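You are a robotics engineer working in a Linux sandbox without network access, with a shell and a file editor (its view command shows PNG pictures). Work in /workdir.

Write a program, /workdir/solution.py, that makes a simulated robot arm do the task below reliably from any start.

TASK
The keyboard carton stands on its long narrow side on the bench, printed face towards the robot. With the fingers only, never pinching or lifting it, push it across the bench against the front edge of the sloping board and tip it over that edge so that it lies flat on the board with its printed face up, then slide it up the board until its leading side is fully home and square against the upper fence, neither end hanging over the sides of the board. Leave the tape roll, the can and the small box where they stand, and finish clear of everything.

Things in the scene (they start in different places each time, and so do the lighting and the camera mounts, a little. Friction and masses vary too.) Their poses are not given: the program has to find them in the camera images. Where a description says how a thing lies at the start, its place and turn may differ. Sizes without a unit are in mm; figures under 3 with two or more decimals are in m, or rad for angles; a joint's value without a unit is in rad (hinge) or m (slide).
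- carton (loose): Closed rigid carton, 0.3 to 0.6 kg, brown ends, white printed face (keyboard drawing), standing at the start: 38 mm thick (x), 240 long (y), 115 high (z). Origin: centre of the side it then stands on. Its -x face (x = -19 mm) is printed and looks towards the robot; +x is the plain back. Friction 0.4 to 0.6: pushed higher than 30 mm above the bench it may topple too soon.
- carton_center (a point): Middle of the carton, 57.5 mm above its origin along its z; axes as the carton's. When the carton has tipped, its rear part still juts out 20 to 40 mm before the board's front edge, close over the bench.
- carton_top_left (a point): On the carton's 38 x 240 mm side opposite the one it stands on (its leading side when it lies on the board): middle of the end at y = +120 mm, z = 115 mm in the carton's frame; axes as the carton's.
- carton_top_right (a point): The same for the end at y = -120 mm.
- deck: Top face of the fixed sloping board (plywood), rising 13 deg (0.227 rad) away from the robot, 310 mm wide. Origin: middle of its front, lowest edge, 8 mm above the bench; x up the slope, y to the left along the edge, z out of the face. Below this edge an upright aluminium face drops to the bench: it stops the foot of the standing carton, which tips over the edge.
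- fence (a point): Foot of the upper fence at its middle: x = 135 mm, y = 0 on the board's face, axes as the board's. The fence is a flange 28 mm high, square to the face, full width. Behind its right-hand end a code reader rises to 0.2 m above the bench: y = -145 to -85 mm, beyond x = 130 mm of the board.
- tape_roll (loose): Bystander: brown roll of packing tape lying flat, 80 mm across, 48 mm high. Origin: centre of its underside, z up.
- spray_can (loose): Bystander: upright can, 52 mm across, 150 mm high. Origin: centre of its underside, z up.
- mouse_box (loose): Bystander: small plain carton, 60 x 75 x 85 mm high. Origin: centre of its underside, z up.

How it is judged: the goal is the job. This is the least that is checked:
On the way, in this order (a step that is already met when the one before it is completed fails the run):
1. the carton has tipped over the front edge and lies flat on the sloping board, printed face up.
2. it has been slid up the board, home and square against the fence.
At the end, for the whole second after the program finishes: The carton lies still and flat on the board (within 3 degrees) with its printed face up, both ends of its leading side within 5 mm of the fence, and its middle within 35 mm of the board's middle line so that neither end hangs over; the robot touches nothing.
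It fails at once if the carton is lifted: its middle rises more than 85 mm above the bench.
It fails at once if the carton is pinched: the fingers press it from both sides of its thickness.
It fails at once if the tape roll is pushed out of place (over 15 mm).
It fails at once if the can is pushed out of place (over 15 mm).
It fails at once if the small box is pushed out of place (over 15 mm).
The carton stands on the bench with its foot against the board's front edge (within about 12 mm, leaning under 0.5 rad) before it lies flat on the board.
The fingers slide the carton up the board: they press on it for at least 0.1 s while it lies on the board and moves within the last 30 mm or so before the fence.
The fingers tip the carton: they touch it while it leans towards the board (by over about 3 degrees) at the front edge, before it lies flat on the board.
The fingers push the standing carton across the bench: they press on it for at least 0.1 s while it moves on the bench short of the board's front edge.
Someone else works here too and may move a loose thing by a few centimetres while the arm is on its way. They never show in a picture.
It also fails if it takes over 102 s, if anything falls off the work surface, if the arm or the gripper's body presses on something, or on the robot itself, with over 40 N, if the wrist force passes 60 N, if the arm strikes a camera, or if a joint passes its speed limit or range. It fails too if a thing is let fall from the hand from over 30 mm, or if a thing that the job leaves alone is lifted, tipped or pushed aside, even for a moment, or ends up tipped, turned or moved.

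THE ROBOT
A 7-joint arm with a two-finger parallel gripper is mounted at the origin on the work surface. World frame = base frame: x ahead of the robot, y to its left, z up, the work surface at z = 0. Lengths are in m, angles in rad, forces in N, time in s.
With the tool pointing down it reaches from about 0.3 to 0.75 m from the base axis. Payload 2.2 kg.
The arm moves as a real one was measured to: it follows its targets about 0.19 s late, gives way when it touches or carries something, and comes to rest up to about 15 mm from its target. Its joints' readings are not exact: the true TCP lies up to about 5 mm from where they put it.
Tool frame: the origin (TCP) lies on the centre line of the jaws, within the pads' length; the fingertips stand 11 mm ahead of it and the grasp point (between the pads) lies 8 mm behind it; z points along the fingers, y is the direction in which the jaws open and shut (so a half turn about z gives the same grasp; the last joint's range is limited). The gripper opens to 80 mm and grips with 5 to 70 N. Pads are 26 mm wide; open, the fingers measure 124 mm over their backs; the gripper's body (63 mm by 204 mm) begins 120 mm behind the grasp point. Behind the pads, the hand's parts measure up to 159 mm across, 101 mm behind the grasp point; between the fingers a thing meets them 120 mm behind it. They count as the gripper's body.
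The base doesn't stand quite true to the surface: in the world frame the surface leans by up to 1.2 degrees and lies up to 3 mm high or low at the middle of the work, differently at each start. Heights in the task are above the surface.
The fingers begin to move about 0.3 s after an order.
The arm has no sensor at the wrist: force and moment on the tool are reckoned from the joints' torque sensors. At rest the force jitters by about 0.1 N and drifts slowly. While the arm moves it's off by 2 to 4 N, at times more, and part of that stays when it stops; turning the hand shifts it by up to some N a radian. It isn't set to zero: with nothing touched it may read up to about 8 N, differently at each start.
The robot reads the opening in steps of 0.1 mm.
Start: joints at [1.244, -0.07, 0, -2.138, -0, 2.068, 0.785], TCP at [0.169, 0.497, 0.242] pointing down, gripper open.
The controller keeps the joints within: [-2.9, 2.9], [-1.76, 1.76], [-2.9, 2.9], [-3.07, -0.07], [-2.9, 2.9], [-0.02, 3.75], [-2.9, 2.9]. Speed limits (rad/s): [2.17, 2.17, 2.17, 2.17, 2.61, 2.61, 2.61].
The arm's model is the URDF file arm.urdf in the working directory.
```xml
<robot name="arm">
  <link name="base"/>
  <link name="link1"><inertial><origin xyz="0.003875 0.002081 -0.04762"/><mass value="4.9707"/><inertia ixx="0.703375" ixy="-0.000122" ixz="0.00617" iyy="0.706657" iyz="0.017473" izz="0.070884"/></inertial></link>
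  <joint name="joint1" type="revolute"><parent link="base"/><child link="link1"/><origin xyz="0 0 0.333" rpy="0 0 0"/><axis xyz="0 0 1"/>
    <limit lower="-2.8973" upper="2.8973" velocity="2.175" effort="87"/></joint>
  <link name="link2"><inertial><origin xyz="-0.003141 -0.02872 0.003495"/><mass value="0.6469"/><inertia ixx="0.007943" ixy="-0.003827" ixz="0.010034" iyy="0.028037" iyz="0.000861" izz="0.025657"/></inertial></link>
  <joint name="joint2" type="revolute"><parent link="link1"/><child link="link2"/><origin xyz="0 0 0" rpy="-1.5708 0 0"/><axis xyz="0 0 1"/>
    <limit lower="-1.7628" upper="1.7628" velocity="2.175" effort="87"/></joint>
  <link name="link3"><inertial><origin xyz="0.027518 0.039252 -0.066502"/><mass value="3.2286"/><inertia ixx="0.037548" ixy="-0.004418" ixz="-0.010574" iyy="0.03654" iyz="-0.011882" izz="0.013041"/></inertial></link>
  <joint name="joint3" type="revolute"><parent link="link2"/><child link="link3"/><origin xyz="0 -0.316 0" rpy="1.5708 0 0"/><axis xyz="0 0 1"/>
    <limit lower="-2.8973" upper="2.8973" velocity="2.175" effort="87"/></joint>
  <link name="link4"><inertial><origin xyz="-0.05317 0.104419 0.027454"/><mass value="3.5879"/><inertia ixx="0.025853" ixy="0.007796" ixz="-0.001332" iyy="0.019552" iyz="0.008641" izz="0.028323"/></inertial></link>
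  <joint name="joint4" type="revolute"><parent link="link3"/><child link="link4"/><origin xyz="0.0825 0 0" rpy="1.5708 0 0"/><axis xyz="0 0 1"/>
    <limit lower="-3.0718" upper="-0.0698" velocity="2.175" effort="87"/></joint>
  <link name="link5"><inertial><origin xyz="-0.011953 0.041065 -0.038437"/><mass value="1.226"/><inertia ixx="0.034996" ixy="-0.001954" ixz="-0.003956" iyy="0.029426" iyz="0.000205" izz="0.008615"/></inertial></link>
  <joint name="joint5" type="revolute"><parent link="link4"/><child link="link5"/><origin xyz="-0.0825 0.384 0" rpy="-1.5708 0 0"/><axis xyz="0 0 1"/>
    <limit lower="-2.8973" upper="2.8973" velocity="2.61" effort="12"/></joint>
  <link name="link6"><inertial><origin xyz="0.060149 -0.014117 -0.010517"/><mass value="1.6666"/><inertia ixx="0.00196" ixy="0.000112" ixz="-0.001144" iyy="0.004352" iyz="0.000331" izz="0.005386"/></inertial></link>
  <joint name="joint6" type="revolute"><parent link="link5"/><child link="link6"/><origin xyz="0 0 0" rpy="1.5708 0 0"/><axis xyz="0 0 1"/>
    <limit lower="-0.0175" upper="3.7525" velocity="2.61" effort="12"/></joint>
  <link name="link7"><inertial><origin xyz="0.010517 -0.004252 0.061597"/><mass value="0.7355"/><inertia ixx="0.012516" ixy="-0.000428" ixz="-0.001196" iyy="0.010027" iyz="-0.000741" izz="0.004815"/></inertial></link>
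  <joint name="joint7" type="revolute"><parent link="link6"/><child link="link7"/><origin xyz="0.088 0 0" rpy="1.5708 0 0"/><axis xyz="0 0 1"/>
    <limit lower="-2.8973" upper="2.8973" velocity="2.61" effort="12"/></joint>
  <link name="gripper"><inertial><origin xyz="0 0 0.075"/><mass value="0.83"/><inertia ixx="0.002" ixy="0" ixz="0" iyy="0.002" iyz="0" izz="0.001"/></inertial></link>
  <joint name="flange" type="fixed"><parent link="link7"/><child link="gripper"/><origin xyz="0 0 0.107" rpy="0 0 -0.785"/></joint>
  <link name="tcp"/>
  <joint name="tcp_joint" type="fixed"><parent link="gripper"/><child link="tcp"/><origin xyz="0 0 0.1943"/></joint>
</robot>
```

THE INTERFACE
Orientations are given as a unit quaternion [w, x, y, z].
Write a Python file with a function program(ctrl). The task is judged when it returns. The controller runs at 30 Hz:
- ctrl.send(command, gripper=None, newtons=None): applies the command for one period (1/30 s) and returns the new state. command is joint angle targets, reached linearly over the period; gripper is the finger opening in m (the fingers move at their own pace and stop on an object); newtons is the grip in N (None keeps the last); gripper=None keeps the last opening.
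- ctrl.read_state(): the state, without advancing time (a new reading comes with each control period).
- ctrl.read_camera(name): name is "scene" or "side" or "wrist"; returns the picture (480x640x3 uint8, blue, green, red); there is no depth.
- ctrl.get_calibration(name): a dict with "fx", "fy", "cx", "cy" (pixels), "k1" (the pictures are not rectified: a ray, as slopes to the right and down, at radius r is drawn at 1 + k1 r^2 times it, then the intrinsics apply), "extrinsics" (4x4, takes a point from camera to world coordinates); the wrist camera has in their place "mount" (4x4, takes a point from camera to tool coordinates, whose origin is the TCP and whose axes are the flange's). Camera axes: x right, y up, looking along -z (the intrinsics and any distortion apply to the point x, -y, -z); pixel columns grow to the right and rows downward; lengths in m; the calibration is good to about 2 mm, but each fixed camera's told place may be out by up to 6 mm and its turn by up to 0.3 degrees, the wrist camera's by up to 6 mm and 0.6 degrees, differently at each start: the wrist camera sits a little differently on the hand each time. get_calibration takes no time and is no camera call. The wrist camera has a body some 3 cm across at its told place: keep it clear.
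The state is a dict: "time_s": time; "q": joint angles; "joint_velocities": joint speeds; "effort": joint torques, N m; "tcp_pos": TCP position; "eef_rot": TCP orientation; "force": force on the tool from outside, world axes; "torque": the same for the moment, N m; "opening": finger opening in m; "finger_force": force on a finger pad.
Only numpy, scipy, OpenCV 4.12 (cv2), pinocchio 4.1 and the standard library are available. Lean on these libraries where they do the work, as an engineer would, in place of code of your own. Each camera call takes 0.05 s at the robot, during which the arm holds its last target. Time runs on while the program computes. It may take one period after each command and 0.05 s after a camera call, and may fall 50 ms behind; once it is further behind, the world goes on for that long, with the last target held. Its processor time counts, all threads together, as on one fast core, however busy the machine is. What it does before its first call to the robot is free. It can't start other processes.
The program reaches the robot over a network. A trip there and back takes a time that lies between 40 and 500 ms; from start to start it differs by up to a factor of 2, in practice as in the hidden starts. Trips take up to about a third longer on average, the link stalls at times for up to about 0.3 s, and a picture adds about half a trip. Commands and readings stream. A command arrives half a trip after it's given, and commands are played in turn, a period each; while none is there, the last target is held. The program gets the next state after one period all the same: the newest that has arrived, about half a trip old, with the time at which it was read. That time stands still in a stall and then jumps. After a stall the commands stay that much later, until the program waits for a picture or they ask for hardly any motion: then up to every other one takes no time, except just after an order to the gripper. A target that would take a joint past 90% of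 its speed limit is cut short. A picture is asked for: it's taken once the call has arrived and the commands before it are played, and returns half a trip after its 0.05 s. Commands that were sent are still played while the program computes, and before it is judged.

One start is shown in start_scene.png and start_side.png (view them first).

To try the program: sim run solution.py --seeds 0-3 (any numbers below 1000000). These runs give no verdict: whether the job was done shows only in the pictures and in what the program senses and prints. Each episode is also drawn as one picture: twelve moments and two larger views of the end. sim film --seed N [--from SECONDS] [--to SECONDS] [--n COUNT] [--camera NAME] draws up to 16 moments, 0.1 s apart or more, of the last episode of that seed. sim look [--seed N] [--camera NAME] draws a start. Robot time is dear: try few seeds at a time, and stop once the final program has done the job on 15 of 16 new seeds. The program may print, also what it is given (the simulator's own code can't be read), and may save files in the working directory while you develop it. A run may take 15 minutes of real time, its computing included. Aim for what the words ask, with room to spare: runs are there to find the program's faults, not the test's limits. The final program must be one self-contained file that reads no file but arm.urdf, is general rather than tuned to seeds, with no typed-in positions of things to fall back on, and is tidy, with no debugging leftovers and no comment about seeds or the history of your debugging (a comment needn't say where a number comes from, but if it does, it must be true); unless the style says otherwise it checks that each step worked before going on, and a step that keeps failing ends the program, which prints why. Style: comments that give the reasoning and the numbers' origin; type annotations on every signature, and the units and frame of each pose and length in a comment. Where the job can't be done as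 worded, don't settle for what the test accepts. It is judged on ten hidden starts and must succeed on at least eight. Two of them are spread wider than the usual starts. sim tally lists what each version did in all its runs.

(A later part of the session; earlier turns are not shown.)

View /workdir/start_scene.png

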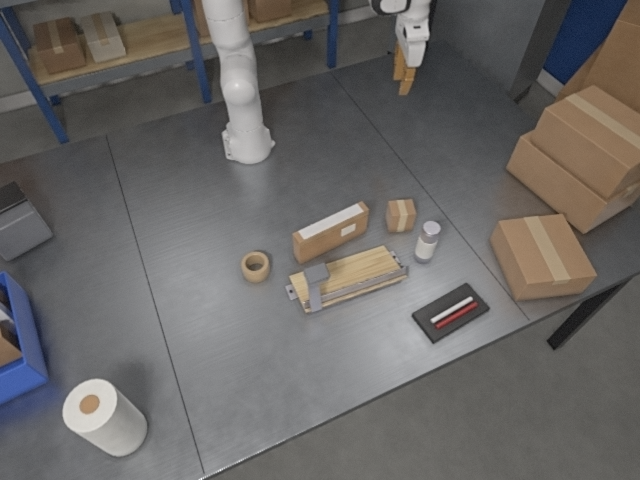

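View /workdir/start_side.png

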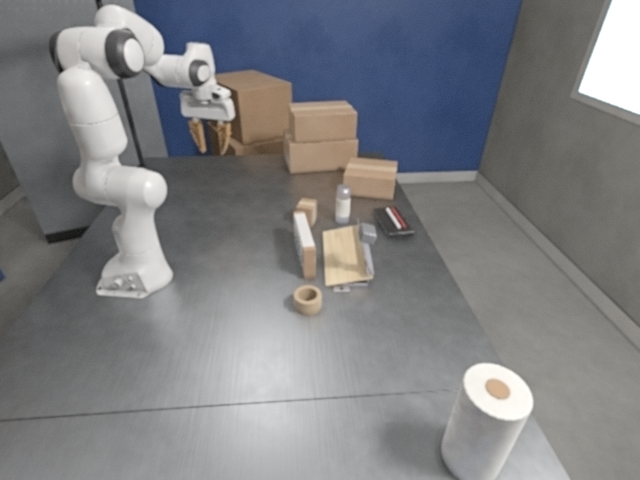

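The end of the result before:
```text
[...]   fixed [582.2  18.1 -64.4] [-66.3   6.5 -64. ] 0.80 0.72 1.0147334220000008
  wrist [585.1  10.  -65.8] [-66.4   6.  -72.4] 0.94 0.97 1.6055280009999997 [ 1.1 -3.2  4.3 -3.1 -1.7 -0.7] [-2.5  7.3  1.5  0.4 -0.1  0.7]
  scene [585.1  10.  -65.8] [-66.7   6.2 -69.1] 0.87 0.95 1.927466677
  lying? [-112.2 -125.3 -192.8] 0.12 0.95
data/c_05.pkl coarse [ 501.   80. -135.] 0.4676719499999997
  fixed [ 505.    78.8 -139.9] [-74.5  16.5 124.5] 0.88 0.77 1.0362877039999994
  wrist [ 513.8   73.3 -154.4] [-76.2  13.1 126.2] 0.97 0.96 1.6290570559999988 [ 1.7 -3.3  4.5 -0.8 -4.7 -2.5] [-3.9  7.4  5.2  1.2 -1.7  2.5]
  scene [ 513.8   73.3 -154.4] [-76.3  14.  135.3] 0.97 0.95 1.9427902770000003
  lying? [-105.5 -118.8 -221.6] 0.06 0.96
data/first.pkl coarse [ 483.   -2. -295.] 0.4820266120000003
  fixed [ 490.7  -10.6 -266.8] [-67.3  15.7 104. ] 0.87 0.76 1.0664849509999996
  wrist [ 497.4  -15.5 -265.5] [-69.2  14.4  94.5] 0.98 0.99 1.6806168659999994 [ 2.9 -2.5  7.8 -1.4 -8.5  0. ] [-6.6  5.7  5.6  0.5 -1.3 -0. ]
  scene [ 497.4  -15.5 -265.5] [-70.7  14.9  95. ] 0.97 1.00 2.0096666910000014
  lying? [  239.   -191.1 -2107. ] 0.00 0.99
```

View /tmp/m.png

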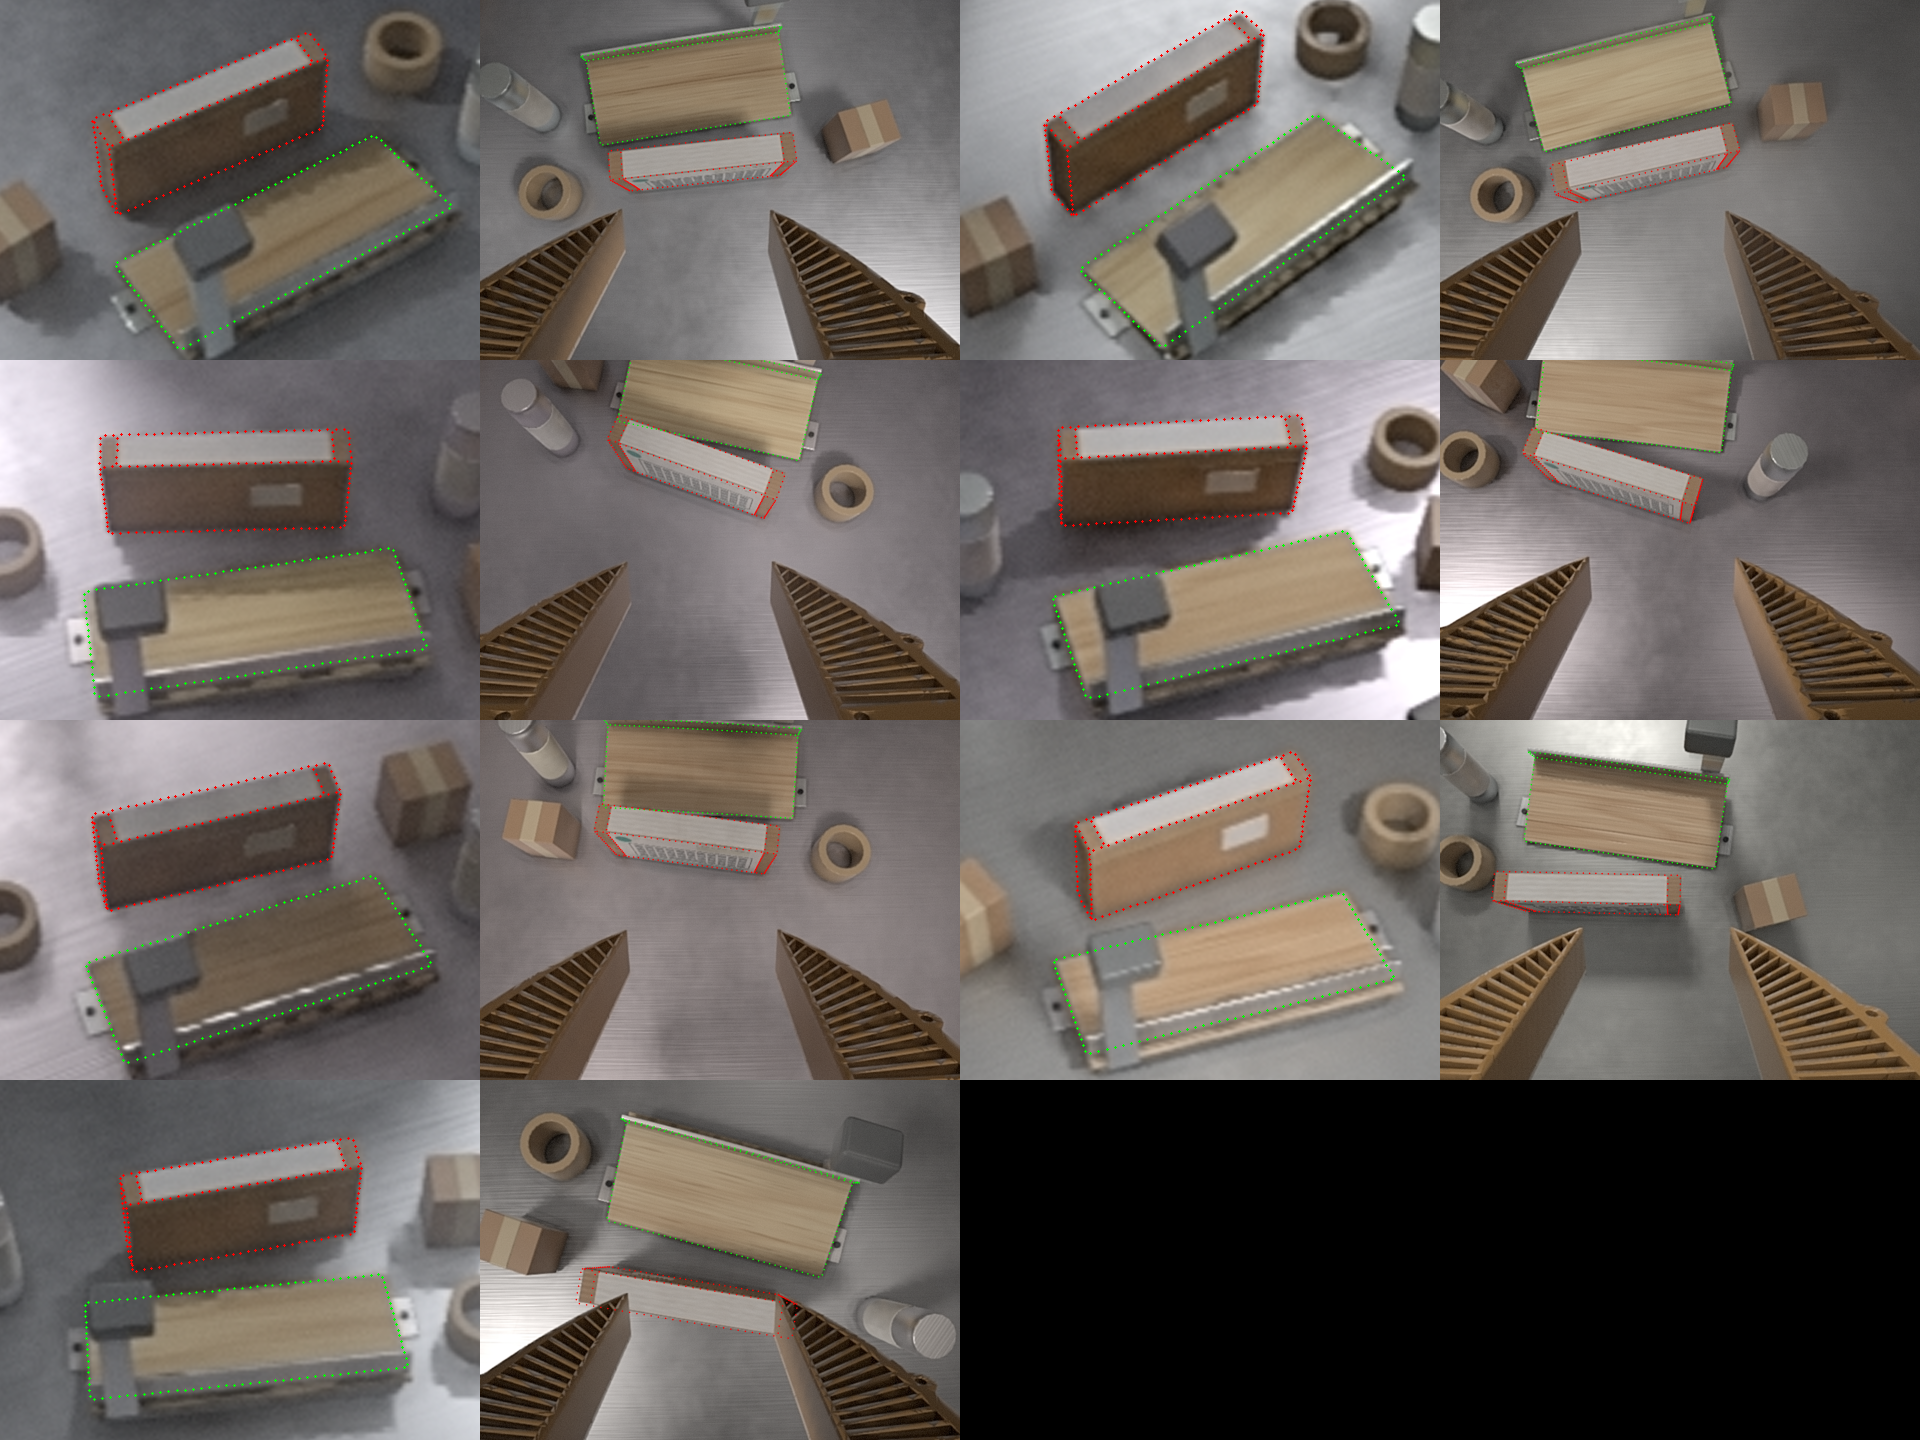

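```bash
cd /workdir; cat > dev/part2.py <<'E'


# ----------------------------------------------------------------------------- motion

PERIOD = 1 / 30
# The "nose" does the pushing: the point midway between the leading corners of the two
# fingertips (tool frame, m: half a 26 mm pad ahead, 11 mm beyond the TCP).
NOSE = make_pose((0.013, 0.0, 0.011))
PAD_WIDTH = 0.026  # m
# A command shows in the readings after 0.19 s of lag and a trip of up to 0.5 s. An
# integrator round such a delay is well damped up to a gain of about 0.6 / delay (1/s).
DELAY = 0.7
BIAS_GAIN = 0.6 / DELAY
BIAS_LIMIT = np.repeat((0.025, 0.06), 3)  # m, rad: the arm rests up to 15 mm off its target
BUMP_FORCE = 16.0  # N: well above the readings' 2 to 4 N of error, well below the 40 N limit


class Bumped(StepFailed):
    """The hand met something on a move that should have been free."""


class Arm:
    """Cartesian moves of the nose, with a bias that takes out the arm's resting error."""

    def __init__(self, ctrl: Any) -> None:
        self.model = pin.buildModelFromUrdf("arm.urdf")
        self.data, self.tcp = self.model.createData(), self.model.getFrameId("tcp")
        self.ctrl, self.state = ctrl, ctrl.read_state()
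        self.joints = np.array(self.state["q"])  # last targets, rad
        self.aim = self.nose()  # world pose at which the nose should be
        self.bias = np.zeros(6)  # added to the aim: world shift (m) and turn (rad)
        self.fresh = False  # whether the last period brought a new reading

    def nose(self) -> Array:
        """World pose of the nose, by the joints' latest readings."""
        return tool_pose(self.state) @ NOSE

    def solve(self, nose: Array, margin: float) -> Optional[Array]:
        """Joints (rad) for a world pose of the nose; None unless `margin` (rad) inside
        their range. Joint 3 stays put, which keeps the elbow up and the answer unique."""
        goal, joints = nose @ np.linalg.inv(NOSE), self.joints.copy()
        for _ in range(60):
            jacobian = pin.computeFrameJacobian(self.model, self.data, joints, self.tcp,
                                                pin.LOCAL_WORLD_ALIGNED)
            pin.framesForwardKinematics(self.model, self.data, joints)
            now = self.data.oMf[self.tcp]
            error = np.r_[goal[:3, 3] - now.translation, pin.log3(goal[:3, :3] @ now.rotation.T)]
            if np.abs(error).max() < 1e-5:
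                room = np.minimum(joints - self.model.lowerPositionLimit,
                                  self.model.upperPositionLimit - joints)
                return joints if room.min() > margin else None
            jacobian[:, 2] = 0
            change = jacobian.T @ np.linalg.solve(jacobian @ jacobian.T + 1e-5 * np.eye(6), error)
            joints += change * min(1.0, 0.3 / np.abs(change).max())
        return None

    def step(self) -> None:
        """Command the aim and its bias for one period."""
        target = self.aim.copy()
        target[:3, 3] += self.bias[:3]
        target[:3, :3] = pin.exp3(self.bias[3:]) @ target[:3, :3]
        joints = self.solve(target, 0.01)
        if joints is None:
            raise StepFailed(f"the point {self.aim[:3, 3].round(3)} is out of reach")
        before = self.state["time_s"]
        self.joints, self.state = joints, self.ctrl.send(joints)
        self.fresh = self.state["time_s"] > before

    def steer(self, wanted: Array) -> Array:
        """Integrate the nose's error from a world pose into the bias; returns it (m, rad)."""
        nose = self.nose()
        error = np.r_[wanted[:3, 3] - nose[:3, 3], pin.log3(wanted[:3, :3] @ nose[:3, :3].T)]
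        if self.fresh:
            self.bias = np.clip(self.bias + BIAS_GAIN * PERIOD * error, -BIAS_LIMIT, BIAS_LIMIT)
        return error

    def move(self, goal: Array, speed: float) -> None:
        """Move the nose straight to a world pose at a mean `speed` (m/s), feeling for bumps."""
        start, unloaded = self.aim.copy(), self.state["force"]
        shift, turn = goal[:3, 3] - start[:3, 3], pin.log3(goal[:3, :3] @ start[:3, :3].T)
        # Turning at a mean 0.6 rad/s keeps the joints at about half their speed limits.
        duration = max(np.linalg.norm(shift) / speed, np.linalg.norm(turn) / 0.6, 0.3)
        for share in np.linspace(0, 1, round(duration / PERIOD) + 1)[1:]:
            eased = share * share * (3 - 2 * share)
            self.aim[:3, 3] = start[:3, 3] + eased * shift
            self.aim[:3, :3] = pin.exp3(eased * turn) @ start[:3, :3]
            self.step()
            # Only growth counts: a force that falls away is the hand leaving a contact.
            force = self.state["force"]
            if min(np.linalg.norm(force - unloaded), np.linalg.norm(force)) > BUMP_FORCE:
                raise Bumped("the hand bumped into something")

    def rest(self) -> None:
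        """Hold the aim until the readings show the arm at rest (2.5 s at most)."""
        for tick in range(round(2.5 / PERIOD)):
            self.step()
            still = np.abs(self.state["joint_velocities"]).max() < 0.015  # rad/s
            if tick * PERIOD > DELAY and self.fresh and still:
                return

    def settle(self) -> None:
        """Come to rest, then work the nose to within 2.5 mm of its aim (2 s at most)."""
        self.rest()
        for _ in range(round(2.0 / PERIOD)):
            if np.abs(self.steer(self.aim)[:3]).max() < 0.0025:
                return
            self.step()

    def stroke(self, path: Callable[[float], Array], progress: Callable[[Array], float],
               end: float, overrun: float, force: float) -> bool:
        """Follow a path until something holds the nose back with `force` (N); says if so.

        `progress` gives a world pose's coordinate along the stroke (m), and `path` the
        nose's world pose for such a coordinate. The stop is expected at `end`; the aim may
        go `overrun` (m) beyond it, as the soft arm only presses by trailing its target.
        The arm is steered across the path only, where the delay makes no false error."""
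        along = progress(self.aim)
        heading = np.array([progress(make_pose(axis)) - progress(np.eye(4)) for axis in np.eye(3)])
        unloaded = self.state["force"]
        trail: list[tuple[float, float, float]] = []  # time (s), progress (m), resistance (N)
        waited = 0.0
        while waited < DELAY + 0.3:
            # Creep where the stop is due: what is sent during the delay turns into force.
            along = min(along + (0.028 if along < end else 0.012) * PERIOD, end + overrun)
            waited += PERIOD * (along >= end + overrun)
            self.aim = path(along)
            self.step()
            if not self.fresh:
                continue
            now, reached = self.state["time_s"], progress(self.nose())
            self.steer(path(reached))
            trail.append((now, reached, float((unloaded - self.state["force"]) @ heading)))
            times, places, loads = np.array(trail[-15:]).T
            stalled = reached - np.interp(now - 0.3, times, places) < 0.0015  # under 5 mm/s
            load = np.median(loads[-3:])
            if load > BUMP_FORCE or (stalled and load > force):
                return True
        return False


# ---------------------------------------------------------------------------- the job

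TRIES = 3
# Heights of the nose above the bench (m).
PUSH_HEIGHT = 0.017  # between the 8 mm edge and the 30 mm at which the carton may topple
TIP_HEIGHT = 0.085  # a long lever, with 30 mm in hand below the carton's top
CLEAR_HEIGHT = 0.170  # above the standing carton and the 150 mm can
STANDOFF = 0.035  # m from the carton where the fingers come down: twice the arm's error
# The fingers lean forward (rad) so that only their tips touch. The lying carton's rear
# side overhangs by the board's slope, so sliding needs more lean than that.
PUSH_LEAN, SLIDE_LEAN = 0.20, SLOPE + 0.13
# A push may slant this much (m sideways per m ahead) to centre the carton: at the lowest
# friction given, 0.4, the fingers still do not slip on it.
SLANT = 0.4
SEEN = 0.5  # least share of agreeing edges; in sample pictures right fits had over 0.8


class Job:
    """The steps of the task. Positions are in the edge frame unless stated."""

    def __init__(self, ctrl: Any) -> None:
        self.ctrl, self.arm = ctrl, Arm(ctrl)
        self.tracker = Tracker(self.pictures("scene", "side"))
        self.bench = 0.0  # world height of the bench as the joints' readings put it, m

    def pictures(self, *names: str) -> list[View]:
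        """Take a picture with each named camera; the arm must be at rest for the wrist's."""
        return [View(name, self.ctrl.read_camera(name), self.ctrl.get_calibration(name),
                     tool_pose(self.ctrl.read_state())) for name in names]

    def look(self, views: Sequence[View], lying: bool) -> Optional[Array]:
        """The carton's place (deck frame if lying), or None if it is not seen that way up."""
        place, agreed, _ = self.tracker.locate(views, lying, survey=False)
        self.say(f"{'lying' if lying else 'standing'} carton at x {place[0] * 1e3:.1f} mm, "
                 f"y {place[1] * 1e3:.1f} mm, {np.degrees(place[2]):.1f} deg: match {agreed:.2f}")
        return place if agreed > SEEN else None

    def standing(self) -> Array:
        """The standing carton's place, by the scene camera, from which the arm hides little."""
        for _ in range(TRIES):
            place = self.look(self.pictures("scene"), lying=False)
            if place is not None:
                return place
        raise StepFailed("the carton is not seen standing before the board")

    def say(self, text: str) -> None:
        """Print a line of progress with the time."""
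        print(f"{self.ctrl.read_state()['time_s']:5.1f} s  {text}")

    def frame(self) -> Array:
        """World pose of the edge frame."""
        return make_pose((0.0, 0.0, self.bench)) @ place_pose(self.tracker.board)

    def at(self, x: float, y: float, z: float, lean: float) -> Array:
        """World pose of the nose at a point (m), square to the board, leaning by `lean` (rad)."""
        return self.frame() @ make_pose((x, y, z), pitch=-lean, roll=np.pi)

    def where(self, pose: Array) -> Array:
        """Position (m) of a world pose."""
        return (np.linalg.inv(self.frame()) @ pose)[:3, 3]

    def lean_for(self, x: float, y: float, wanted: float) -> float:
        """The most lean up to `wanted` (rad) that the elbow's range allows over a spot (m)."""
        for lean in np.linspace(wanted, 0.0, 9):
            if all(self.arm.solve(self.at(x, y, z, lean), 0.07) is not None
                   for z in (0.0, TIP_HEIGHT, CLEAR_HEIGHT)):
                return float(lean)
        raise StepFailed("the arm cannot get behind the carton")

    def shift(self, x: float, z: float, speed: float) -> None:
        """Move the nose to a new x and z (m) at `speed` (m/s), keeping its y and its lean."""
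        goal = self.arm.aim.copy()
        goal[:3, 3] = apply(self.frame(), (x, self.where(goal)[1], z))
        self.arm.move(goal, speed)

    def push(self, corners: Sequence[Sequence[float]], lean: float, overrun: float,
             force: float) -> tuple[bool, float]:
        """Stroke through points (m) of rising x, as Arm.stroke does, then draw back 20 mm.
        Returns whether the nose was stopped, and the x that it reached (m)."""
        xs, ys, zs = np.array(corners).T
        self.arm.move(self.at(xs[0], ys[0], zs[0], lean), 0.08)
        self.arm.settle()
        stopped = self.arm.stroke(
            lambda x: self.at(x, np.interp(x, xs, ys), np.interp(x, xs, zs), lean),
            lambda pose: self.where(pose)[0], xs[-1], overrun, force)
        reached = self.where(self.arm.nose())[0]
        self.say(f"nose {'stopped' if stopped else 'ran free'} at x {reached * 1e3:.1f} mm")
        self.shift(reached - 0.020, self.where(self.arm.aim)[2], 0.06)
        return stopped, reached

    def overview(self, height: float) -> list[View]:
        """Pictures with the nose at `height` (m), where the wrist camera sees the board
        beyond its own fingertips."""
        self.arm.move(self.at(-0.40 * height, 0.0, height, 0.40), 0.25)
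        self.arm.rest()
        return self.pictures("scene", "wrist")

    def survey(self) -> Array:
        """Fix the board's place and the cameras' trims; returns the standing carton's place."""
        for attempt in range(TRIES):
            views = self.overview(0.38 + 0.03 * attempt)
            place, carton, board = self.tracker.locate(views, lying=False, survey=True)
            self.say(f"board at {self.tracker.board.round(3)} (world; m, m, rad), match "
                     f"{board:.2f}; carton at {place.round(3)} from it, match {carton:.2f}")
            if min(carton, board) > SEEN:
                return place
            self.tracker = Tracker(views)
        raise StepFailed("the board and the standing carton were not found")

    def get_behind(self, place: Array) -> float:
        """Lower the fingers behind the standing carton; returns their lean (rad). Someone
        may move the carton meanwhile, so it is sighted again just before going down."""
        for _ in range(TRIES + 1):
            x, y = behind(place), place[1]
            lean = self.lean_for(x, y, PUSH_LEAN)
            self.arm.move(self.at(x, y, CLEAR_HEIGHT, lean), 0.18)
            self.arm.rest()
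            planned, place = place, self.standing()
            if max(abs(behind(place) - x), abs(place[1] - planned[1])) > 0.008:
                continue
            try:
                self.arm.move(self.at(x, y, 0.035, lean), 0.09)
                return lean
            except Bumped:
                self.arm.move(self.at(x, y, CLEAR_HEIGHT, lean), 0.18, guarded=False)
        raise StepFailed("the fingers could not be lowered behind the carton")

    def touch_bench(self, lean: float) -> None:
        """Feel for the bench below the fingers, which lean by `lean` (rad). Its tilt and
        height and the joints' error add up to 10 mm, too much for the low push."""
        self.arm.rest()
        x, y, _ = self.where(self.arm.aim)
        heel = PAD_WIDTH * np.sin(lean)  # the tips' rear corners are this far below the nose
        felt = self.arm.stroke(lambda depth: self.at(x, y, -depth, lean),
                               lambda pose: -self.where(pose)[2], -heel - 0.005, 0.045, 4.0)
        level = self.where(self.arm.nose())[2] - heel
        if not felt or abs(level) > 0.015:
            raise StepFailed("the bench was not felt where it should be")
        self.bench += level
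        self.say(f"bench felt at {self.bench * 1e3:.1f} mm")
        self.shift(x, PUSH_HEIGHT, 0.06)

    def push_to_edge(self, lean: float) -> Array:
        """Push the standing carton to the front edge, fingers leaning by at most `lean`
        (rad), centring it on the way; returns its place."""
        place = self.standing()
        for _ in range(TRIES):
            start, face, y = behind(place), min(place[0] - THICK / 2, -THICK - 1e-3), place[1]
            self.push([(start, y, PUSH_HEIGHT), (face, y, PUSH_HEIGHT),
                       (-THICK, centred(y, -THICK - face), PUSH_HEIGHT)],
                      self.lean_for(start, y, lean), 0.035, 6.0)
            place = self.standing()
            gap = -place[0] - THICK / 2 + LONG / 2 * abs(np.sin(place[2]))  # at the worse end
            if gap < 0.006:
                return place
        raise StepFailed("the carton's foot does not come against the board's front edge")

    def tip(self, place: Array) -> Array:
        """Tip the carton at `place` over the edge; returns its place in the deck frame."""
        for attempt in range(TRIES):
            # The nose follows a spot on the print round the edge, so that it does not rub.
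            # The carton is in balance at atan(19 / 49.5) = 0.37 rad; the arc goes well past.
            angles = np.linspace(0.0, 0.65 + 0.1 * attempt, 8)
            lever, y = TIP_HEIGHT - EDGE_HEIGHT, place[1]
            arc = [(lever * np.sin(a) - THICK * np.cos(a), y,
                    EDGE_HEIGHT + lever * np.cos(a) + THICK * np.sin(a)) for a in angles]
            start = min(place[0] - THICK / 2, -THICK) - 0.020
            self.push([(start, y, TIP_HEIGHT)] + arc, self.lean_for(start, y, PUSH_LEAN), 0.0, 12.0)
            self.arm.rest()
            lying = self.look(self.pictures("scene", "wrist"), lying=True)
            if lying is not None:
                return lying
            place = self.standing()
        raise StepFailed("the carton does not tip onto the board")

    def slide_home(self, place: Array) -> None:
        """Slide the carton from `place` (deck frame) up to the fence and leave it there."""
        for _ in range(TRIES):
            # The nose bears 22 mm above the deck: below the fence's top, so the carton cannot
            # rear up, and high enough for the fingertips to clear the bench and the edge.
            home, y = FENCE_X - HIGH, place[1]
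            rear = min(place[0], home - 1e-3)
            first, last = apply(DECK, [(rear, y, 0.022), (home, centred(y, home - rear), 0.022)])
            start = first[0] - STANDOFF
            lean = self.lean_for(start, y, SLIDE_LEAN)
            self.arm.move(self.at(start, y, TIP_HEIGHT + 0.01, lean), 0.15)
            stopped, _ = self.push([(start, y, first[2]), first, last], lean, 0.045, 10.0)
            self.shift(self.where(self.arm.aim)[0] - 0.02, TIP_HEIGHT, 0.10)
            place = self.look(self.overview(0.26), lying=True)
            if place is None:
                raise StepFailed("the carton no longer lies flat on the board")
            gap = FENCE_X - place[0] - HIGH * np.cos(place[2]) + LONG / 2 * abs(np.sin(place[2]))
            if stopped and gap < 0.004:
                if abs(place[1]) > (BOARD_WIDTH - LONG) / 2:
                    raise StepFailed("the carton is at the fence, but one end hangs over")
                return
        raise StepFailed("the carton does not come home against the fence")

    def run(self) -> None:
        """Do the steps in turn; the last one ends with the hand high above the board."""
        lean = self.get_behind(self.survey())
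        self.touch_bench(lean)
        self.slide_home(self.tip(self.push_to_edge(lean)))

    def withdraw(self) -> None:
        """After a failure, lift the hand straight up, clear of everything."""
        x, _, z = self.where(self.arm.nose())
        self.shift(x, max(z, CLEAR_HEIGHT), 0.08, guarded=False)
        self.arm.rest()


def behind(place: Array) -> float:
    """The x (edge frame, m) at which both fingers are a standoff behind a standing carton."""
    return float(place[0] - THICK / 2 - OPENING / 2 * abs(np.tan(place[2])) - STANDOFF)


def centred(y: float, travel: float) -> float:
    """The y (m) nearest the board's middle line that a push of `travel` (m) can reach."""
    return float(y - np.clip(y, -SLANT * travel, SLANT * travel))


def program(ctrl: Any) -> None:
    """Entry point: do the job, or say why not."""
    job = Job(ctrl)
    try:
        job.run()
        job.say("done: the carton lies home against the fence")
    except StepFailed as failure:
        job.say(f"stopped: {failure}")
        job.withdraw()
E
python3 - <<'E'
s=open('/workdir/dev/part2.py').read()
s=s.replace('''    def move(self, goal: Array, speed: float) -> None:
        """Move the nose straight to a world pose at a mean `speed` (m/s), feeling for bumps."""''','''    def move(self, goal: Array, speed: float, guarded: bool = True) -> None:
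        """Move the nose straight to a world pose at a mean `speed` (m/s). A guarded move
        feels for bumps; a move out of a contact is unguarded, so that it is never cut short."""''')
s=s.replace('''            if min(np.linalg.norm(force - unloaded), np.linalg.norm(force)) > BUMP_FORCE:''','''            load = min(np.linalg.norm(force - unloaded), np.linalg.norm(force))
            if guarded and load > BUMP_FORCE:''')
s=s.replace('''    def shift(self, x: float, z: float, speed: float) -> None:
        """Move the nose to a new x''','''    def retreat(self, x: float, z: float, speed: float) -> None:
        """Draw the nose off to an x''').replace("self.arm.move(goal, speed)","self.arm.move(goal, speed, guarded=False)").replace("self.shift(","self.retreat(").replace("0.08, guarded=False)","0.08)")
open('/workdir/solution.py','w').write(open('/workdir/dev/part1.py').read()+s)
E
rm dev/part1.py dev/part2.py; sed -i "s/from part1/sys.path.insert(0,'.')\nfrom solution/" dev/vis.py
cat > dev/tail.py <<'E'

_program=program
def program(ctrl):
    import pickle,zlib
    D={'cal':{n:ctrl.get_calibration(n) for n in('scene','side','wrist')},'shots':[],'log':[],'fits':[]}
    class C:
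        def __getattr__(s,k): return getattr(ctrl,k)
        def read_camera(s,n):
            im=ctrl.read_camera(n); D['shots'].append((n,im,ctrl.read_state())); return im
    J=[]
    oi,os_,ol=Job.__init__,Arm.step,Tracker.locate
    def init(s,c): J.append(s); oi(s,c)
    def step(s):
        os_(s); j=J[0]; R=j.frame()[:3,:3]; n=s.nose()
        D['log'].append(np.r_[s.state['time_s'],j.where(s.aim),j.where(n),s.state['force']@R,s.bias[:3]@R,pin.log3(n[:3,:3]@s.aim[:3,:3].T)@R,s.joints,s.state['q']])
    def loc(s,views,lying,survey):
        r=ol(s,views,lying,survey); D['fits'].append((len(D['shots']),[v.name for v in views],lying,r,s.board.copy(),dict(s.trims),s.centre)); return r
    Job.__init__,Arm.step,Tracker.locate=init,step,loc
    try: _program(C())
    finally:
        Job.__init__,Arm.step,Tracker.locate=oi,os_,ol
        n='data/r_%04d.pkl'%(zlib.crc32(D['cal']['scene']['extrinsics'].tobytes())%10000); pickle.dump(D,open(n,'wb')); print(n)
E
cat > dev/go.sh <<'E'
cd /workdir; cat solution.py $2 dev/tail.py > dev/logged.py; sim run dev/logged.py --seeds $1
E
bash dev/go.sh 0; python3 -c "import matplotlib"
```

```text
seed 0: ran (49.53 s, 2.81 s of it while the program computed)
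  peaks (forces smoothed over 0.04 s; joint_speed as a share of its limit): {'wrist_N': 15.66, 'joint_speed': 0.68}
  printed:
      6.8 s  board at [ 0.502 -0.012 -0.269] (world; m, m, rad), match 0.84; carton at [-0.069  0.01   0.094] from it, match 0.94
      9.6 s  standing carton at x -70.5 mm, y 11.0 mm, 5.8 deg: match 0.95
     13.9 s  bench felt at 2.9 mm
     15.2 s  standing carton at x -70.6 mm, y 10.4 mm, 5.8 deg: match 0.99
     23.4 s  nose stopped at x -37.4 mm
     25.2 s  standing carton at x -20.8 mm, y 1.4 mm, 1.8 deg: match 1.00
     32.4 s  nose ran free at x 5.9 mm
     35.2 s  lying carton at x -21.0 mm, y 4.0 mm, 0.4 deg: match 0.90
     43.5 s  nose stopped at x 13.1 mm
     48.0 s  lying carton at x 22.5 mm, y -4.1 mm, 0.1 deg: match 0.99
     48.0 s  done: the carton lies home against the fence
    data/r_6183.pkl
seed 0 drawn, picture: /workdir/pics/film_16_0.png
1 run
Traceback (most recent call last):
  File "<string>", line 1, in <module>
    import matplotlib
ModuleNotFoundError: No module named 'matplotlib'
```

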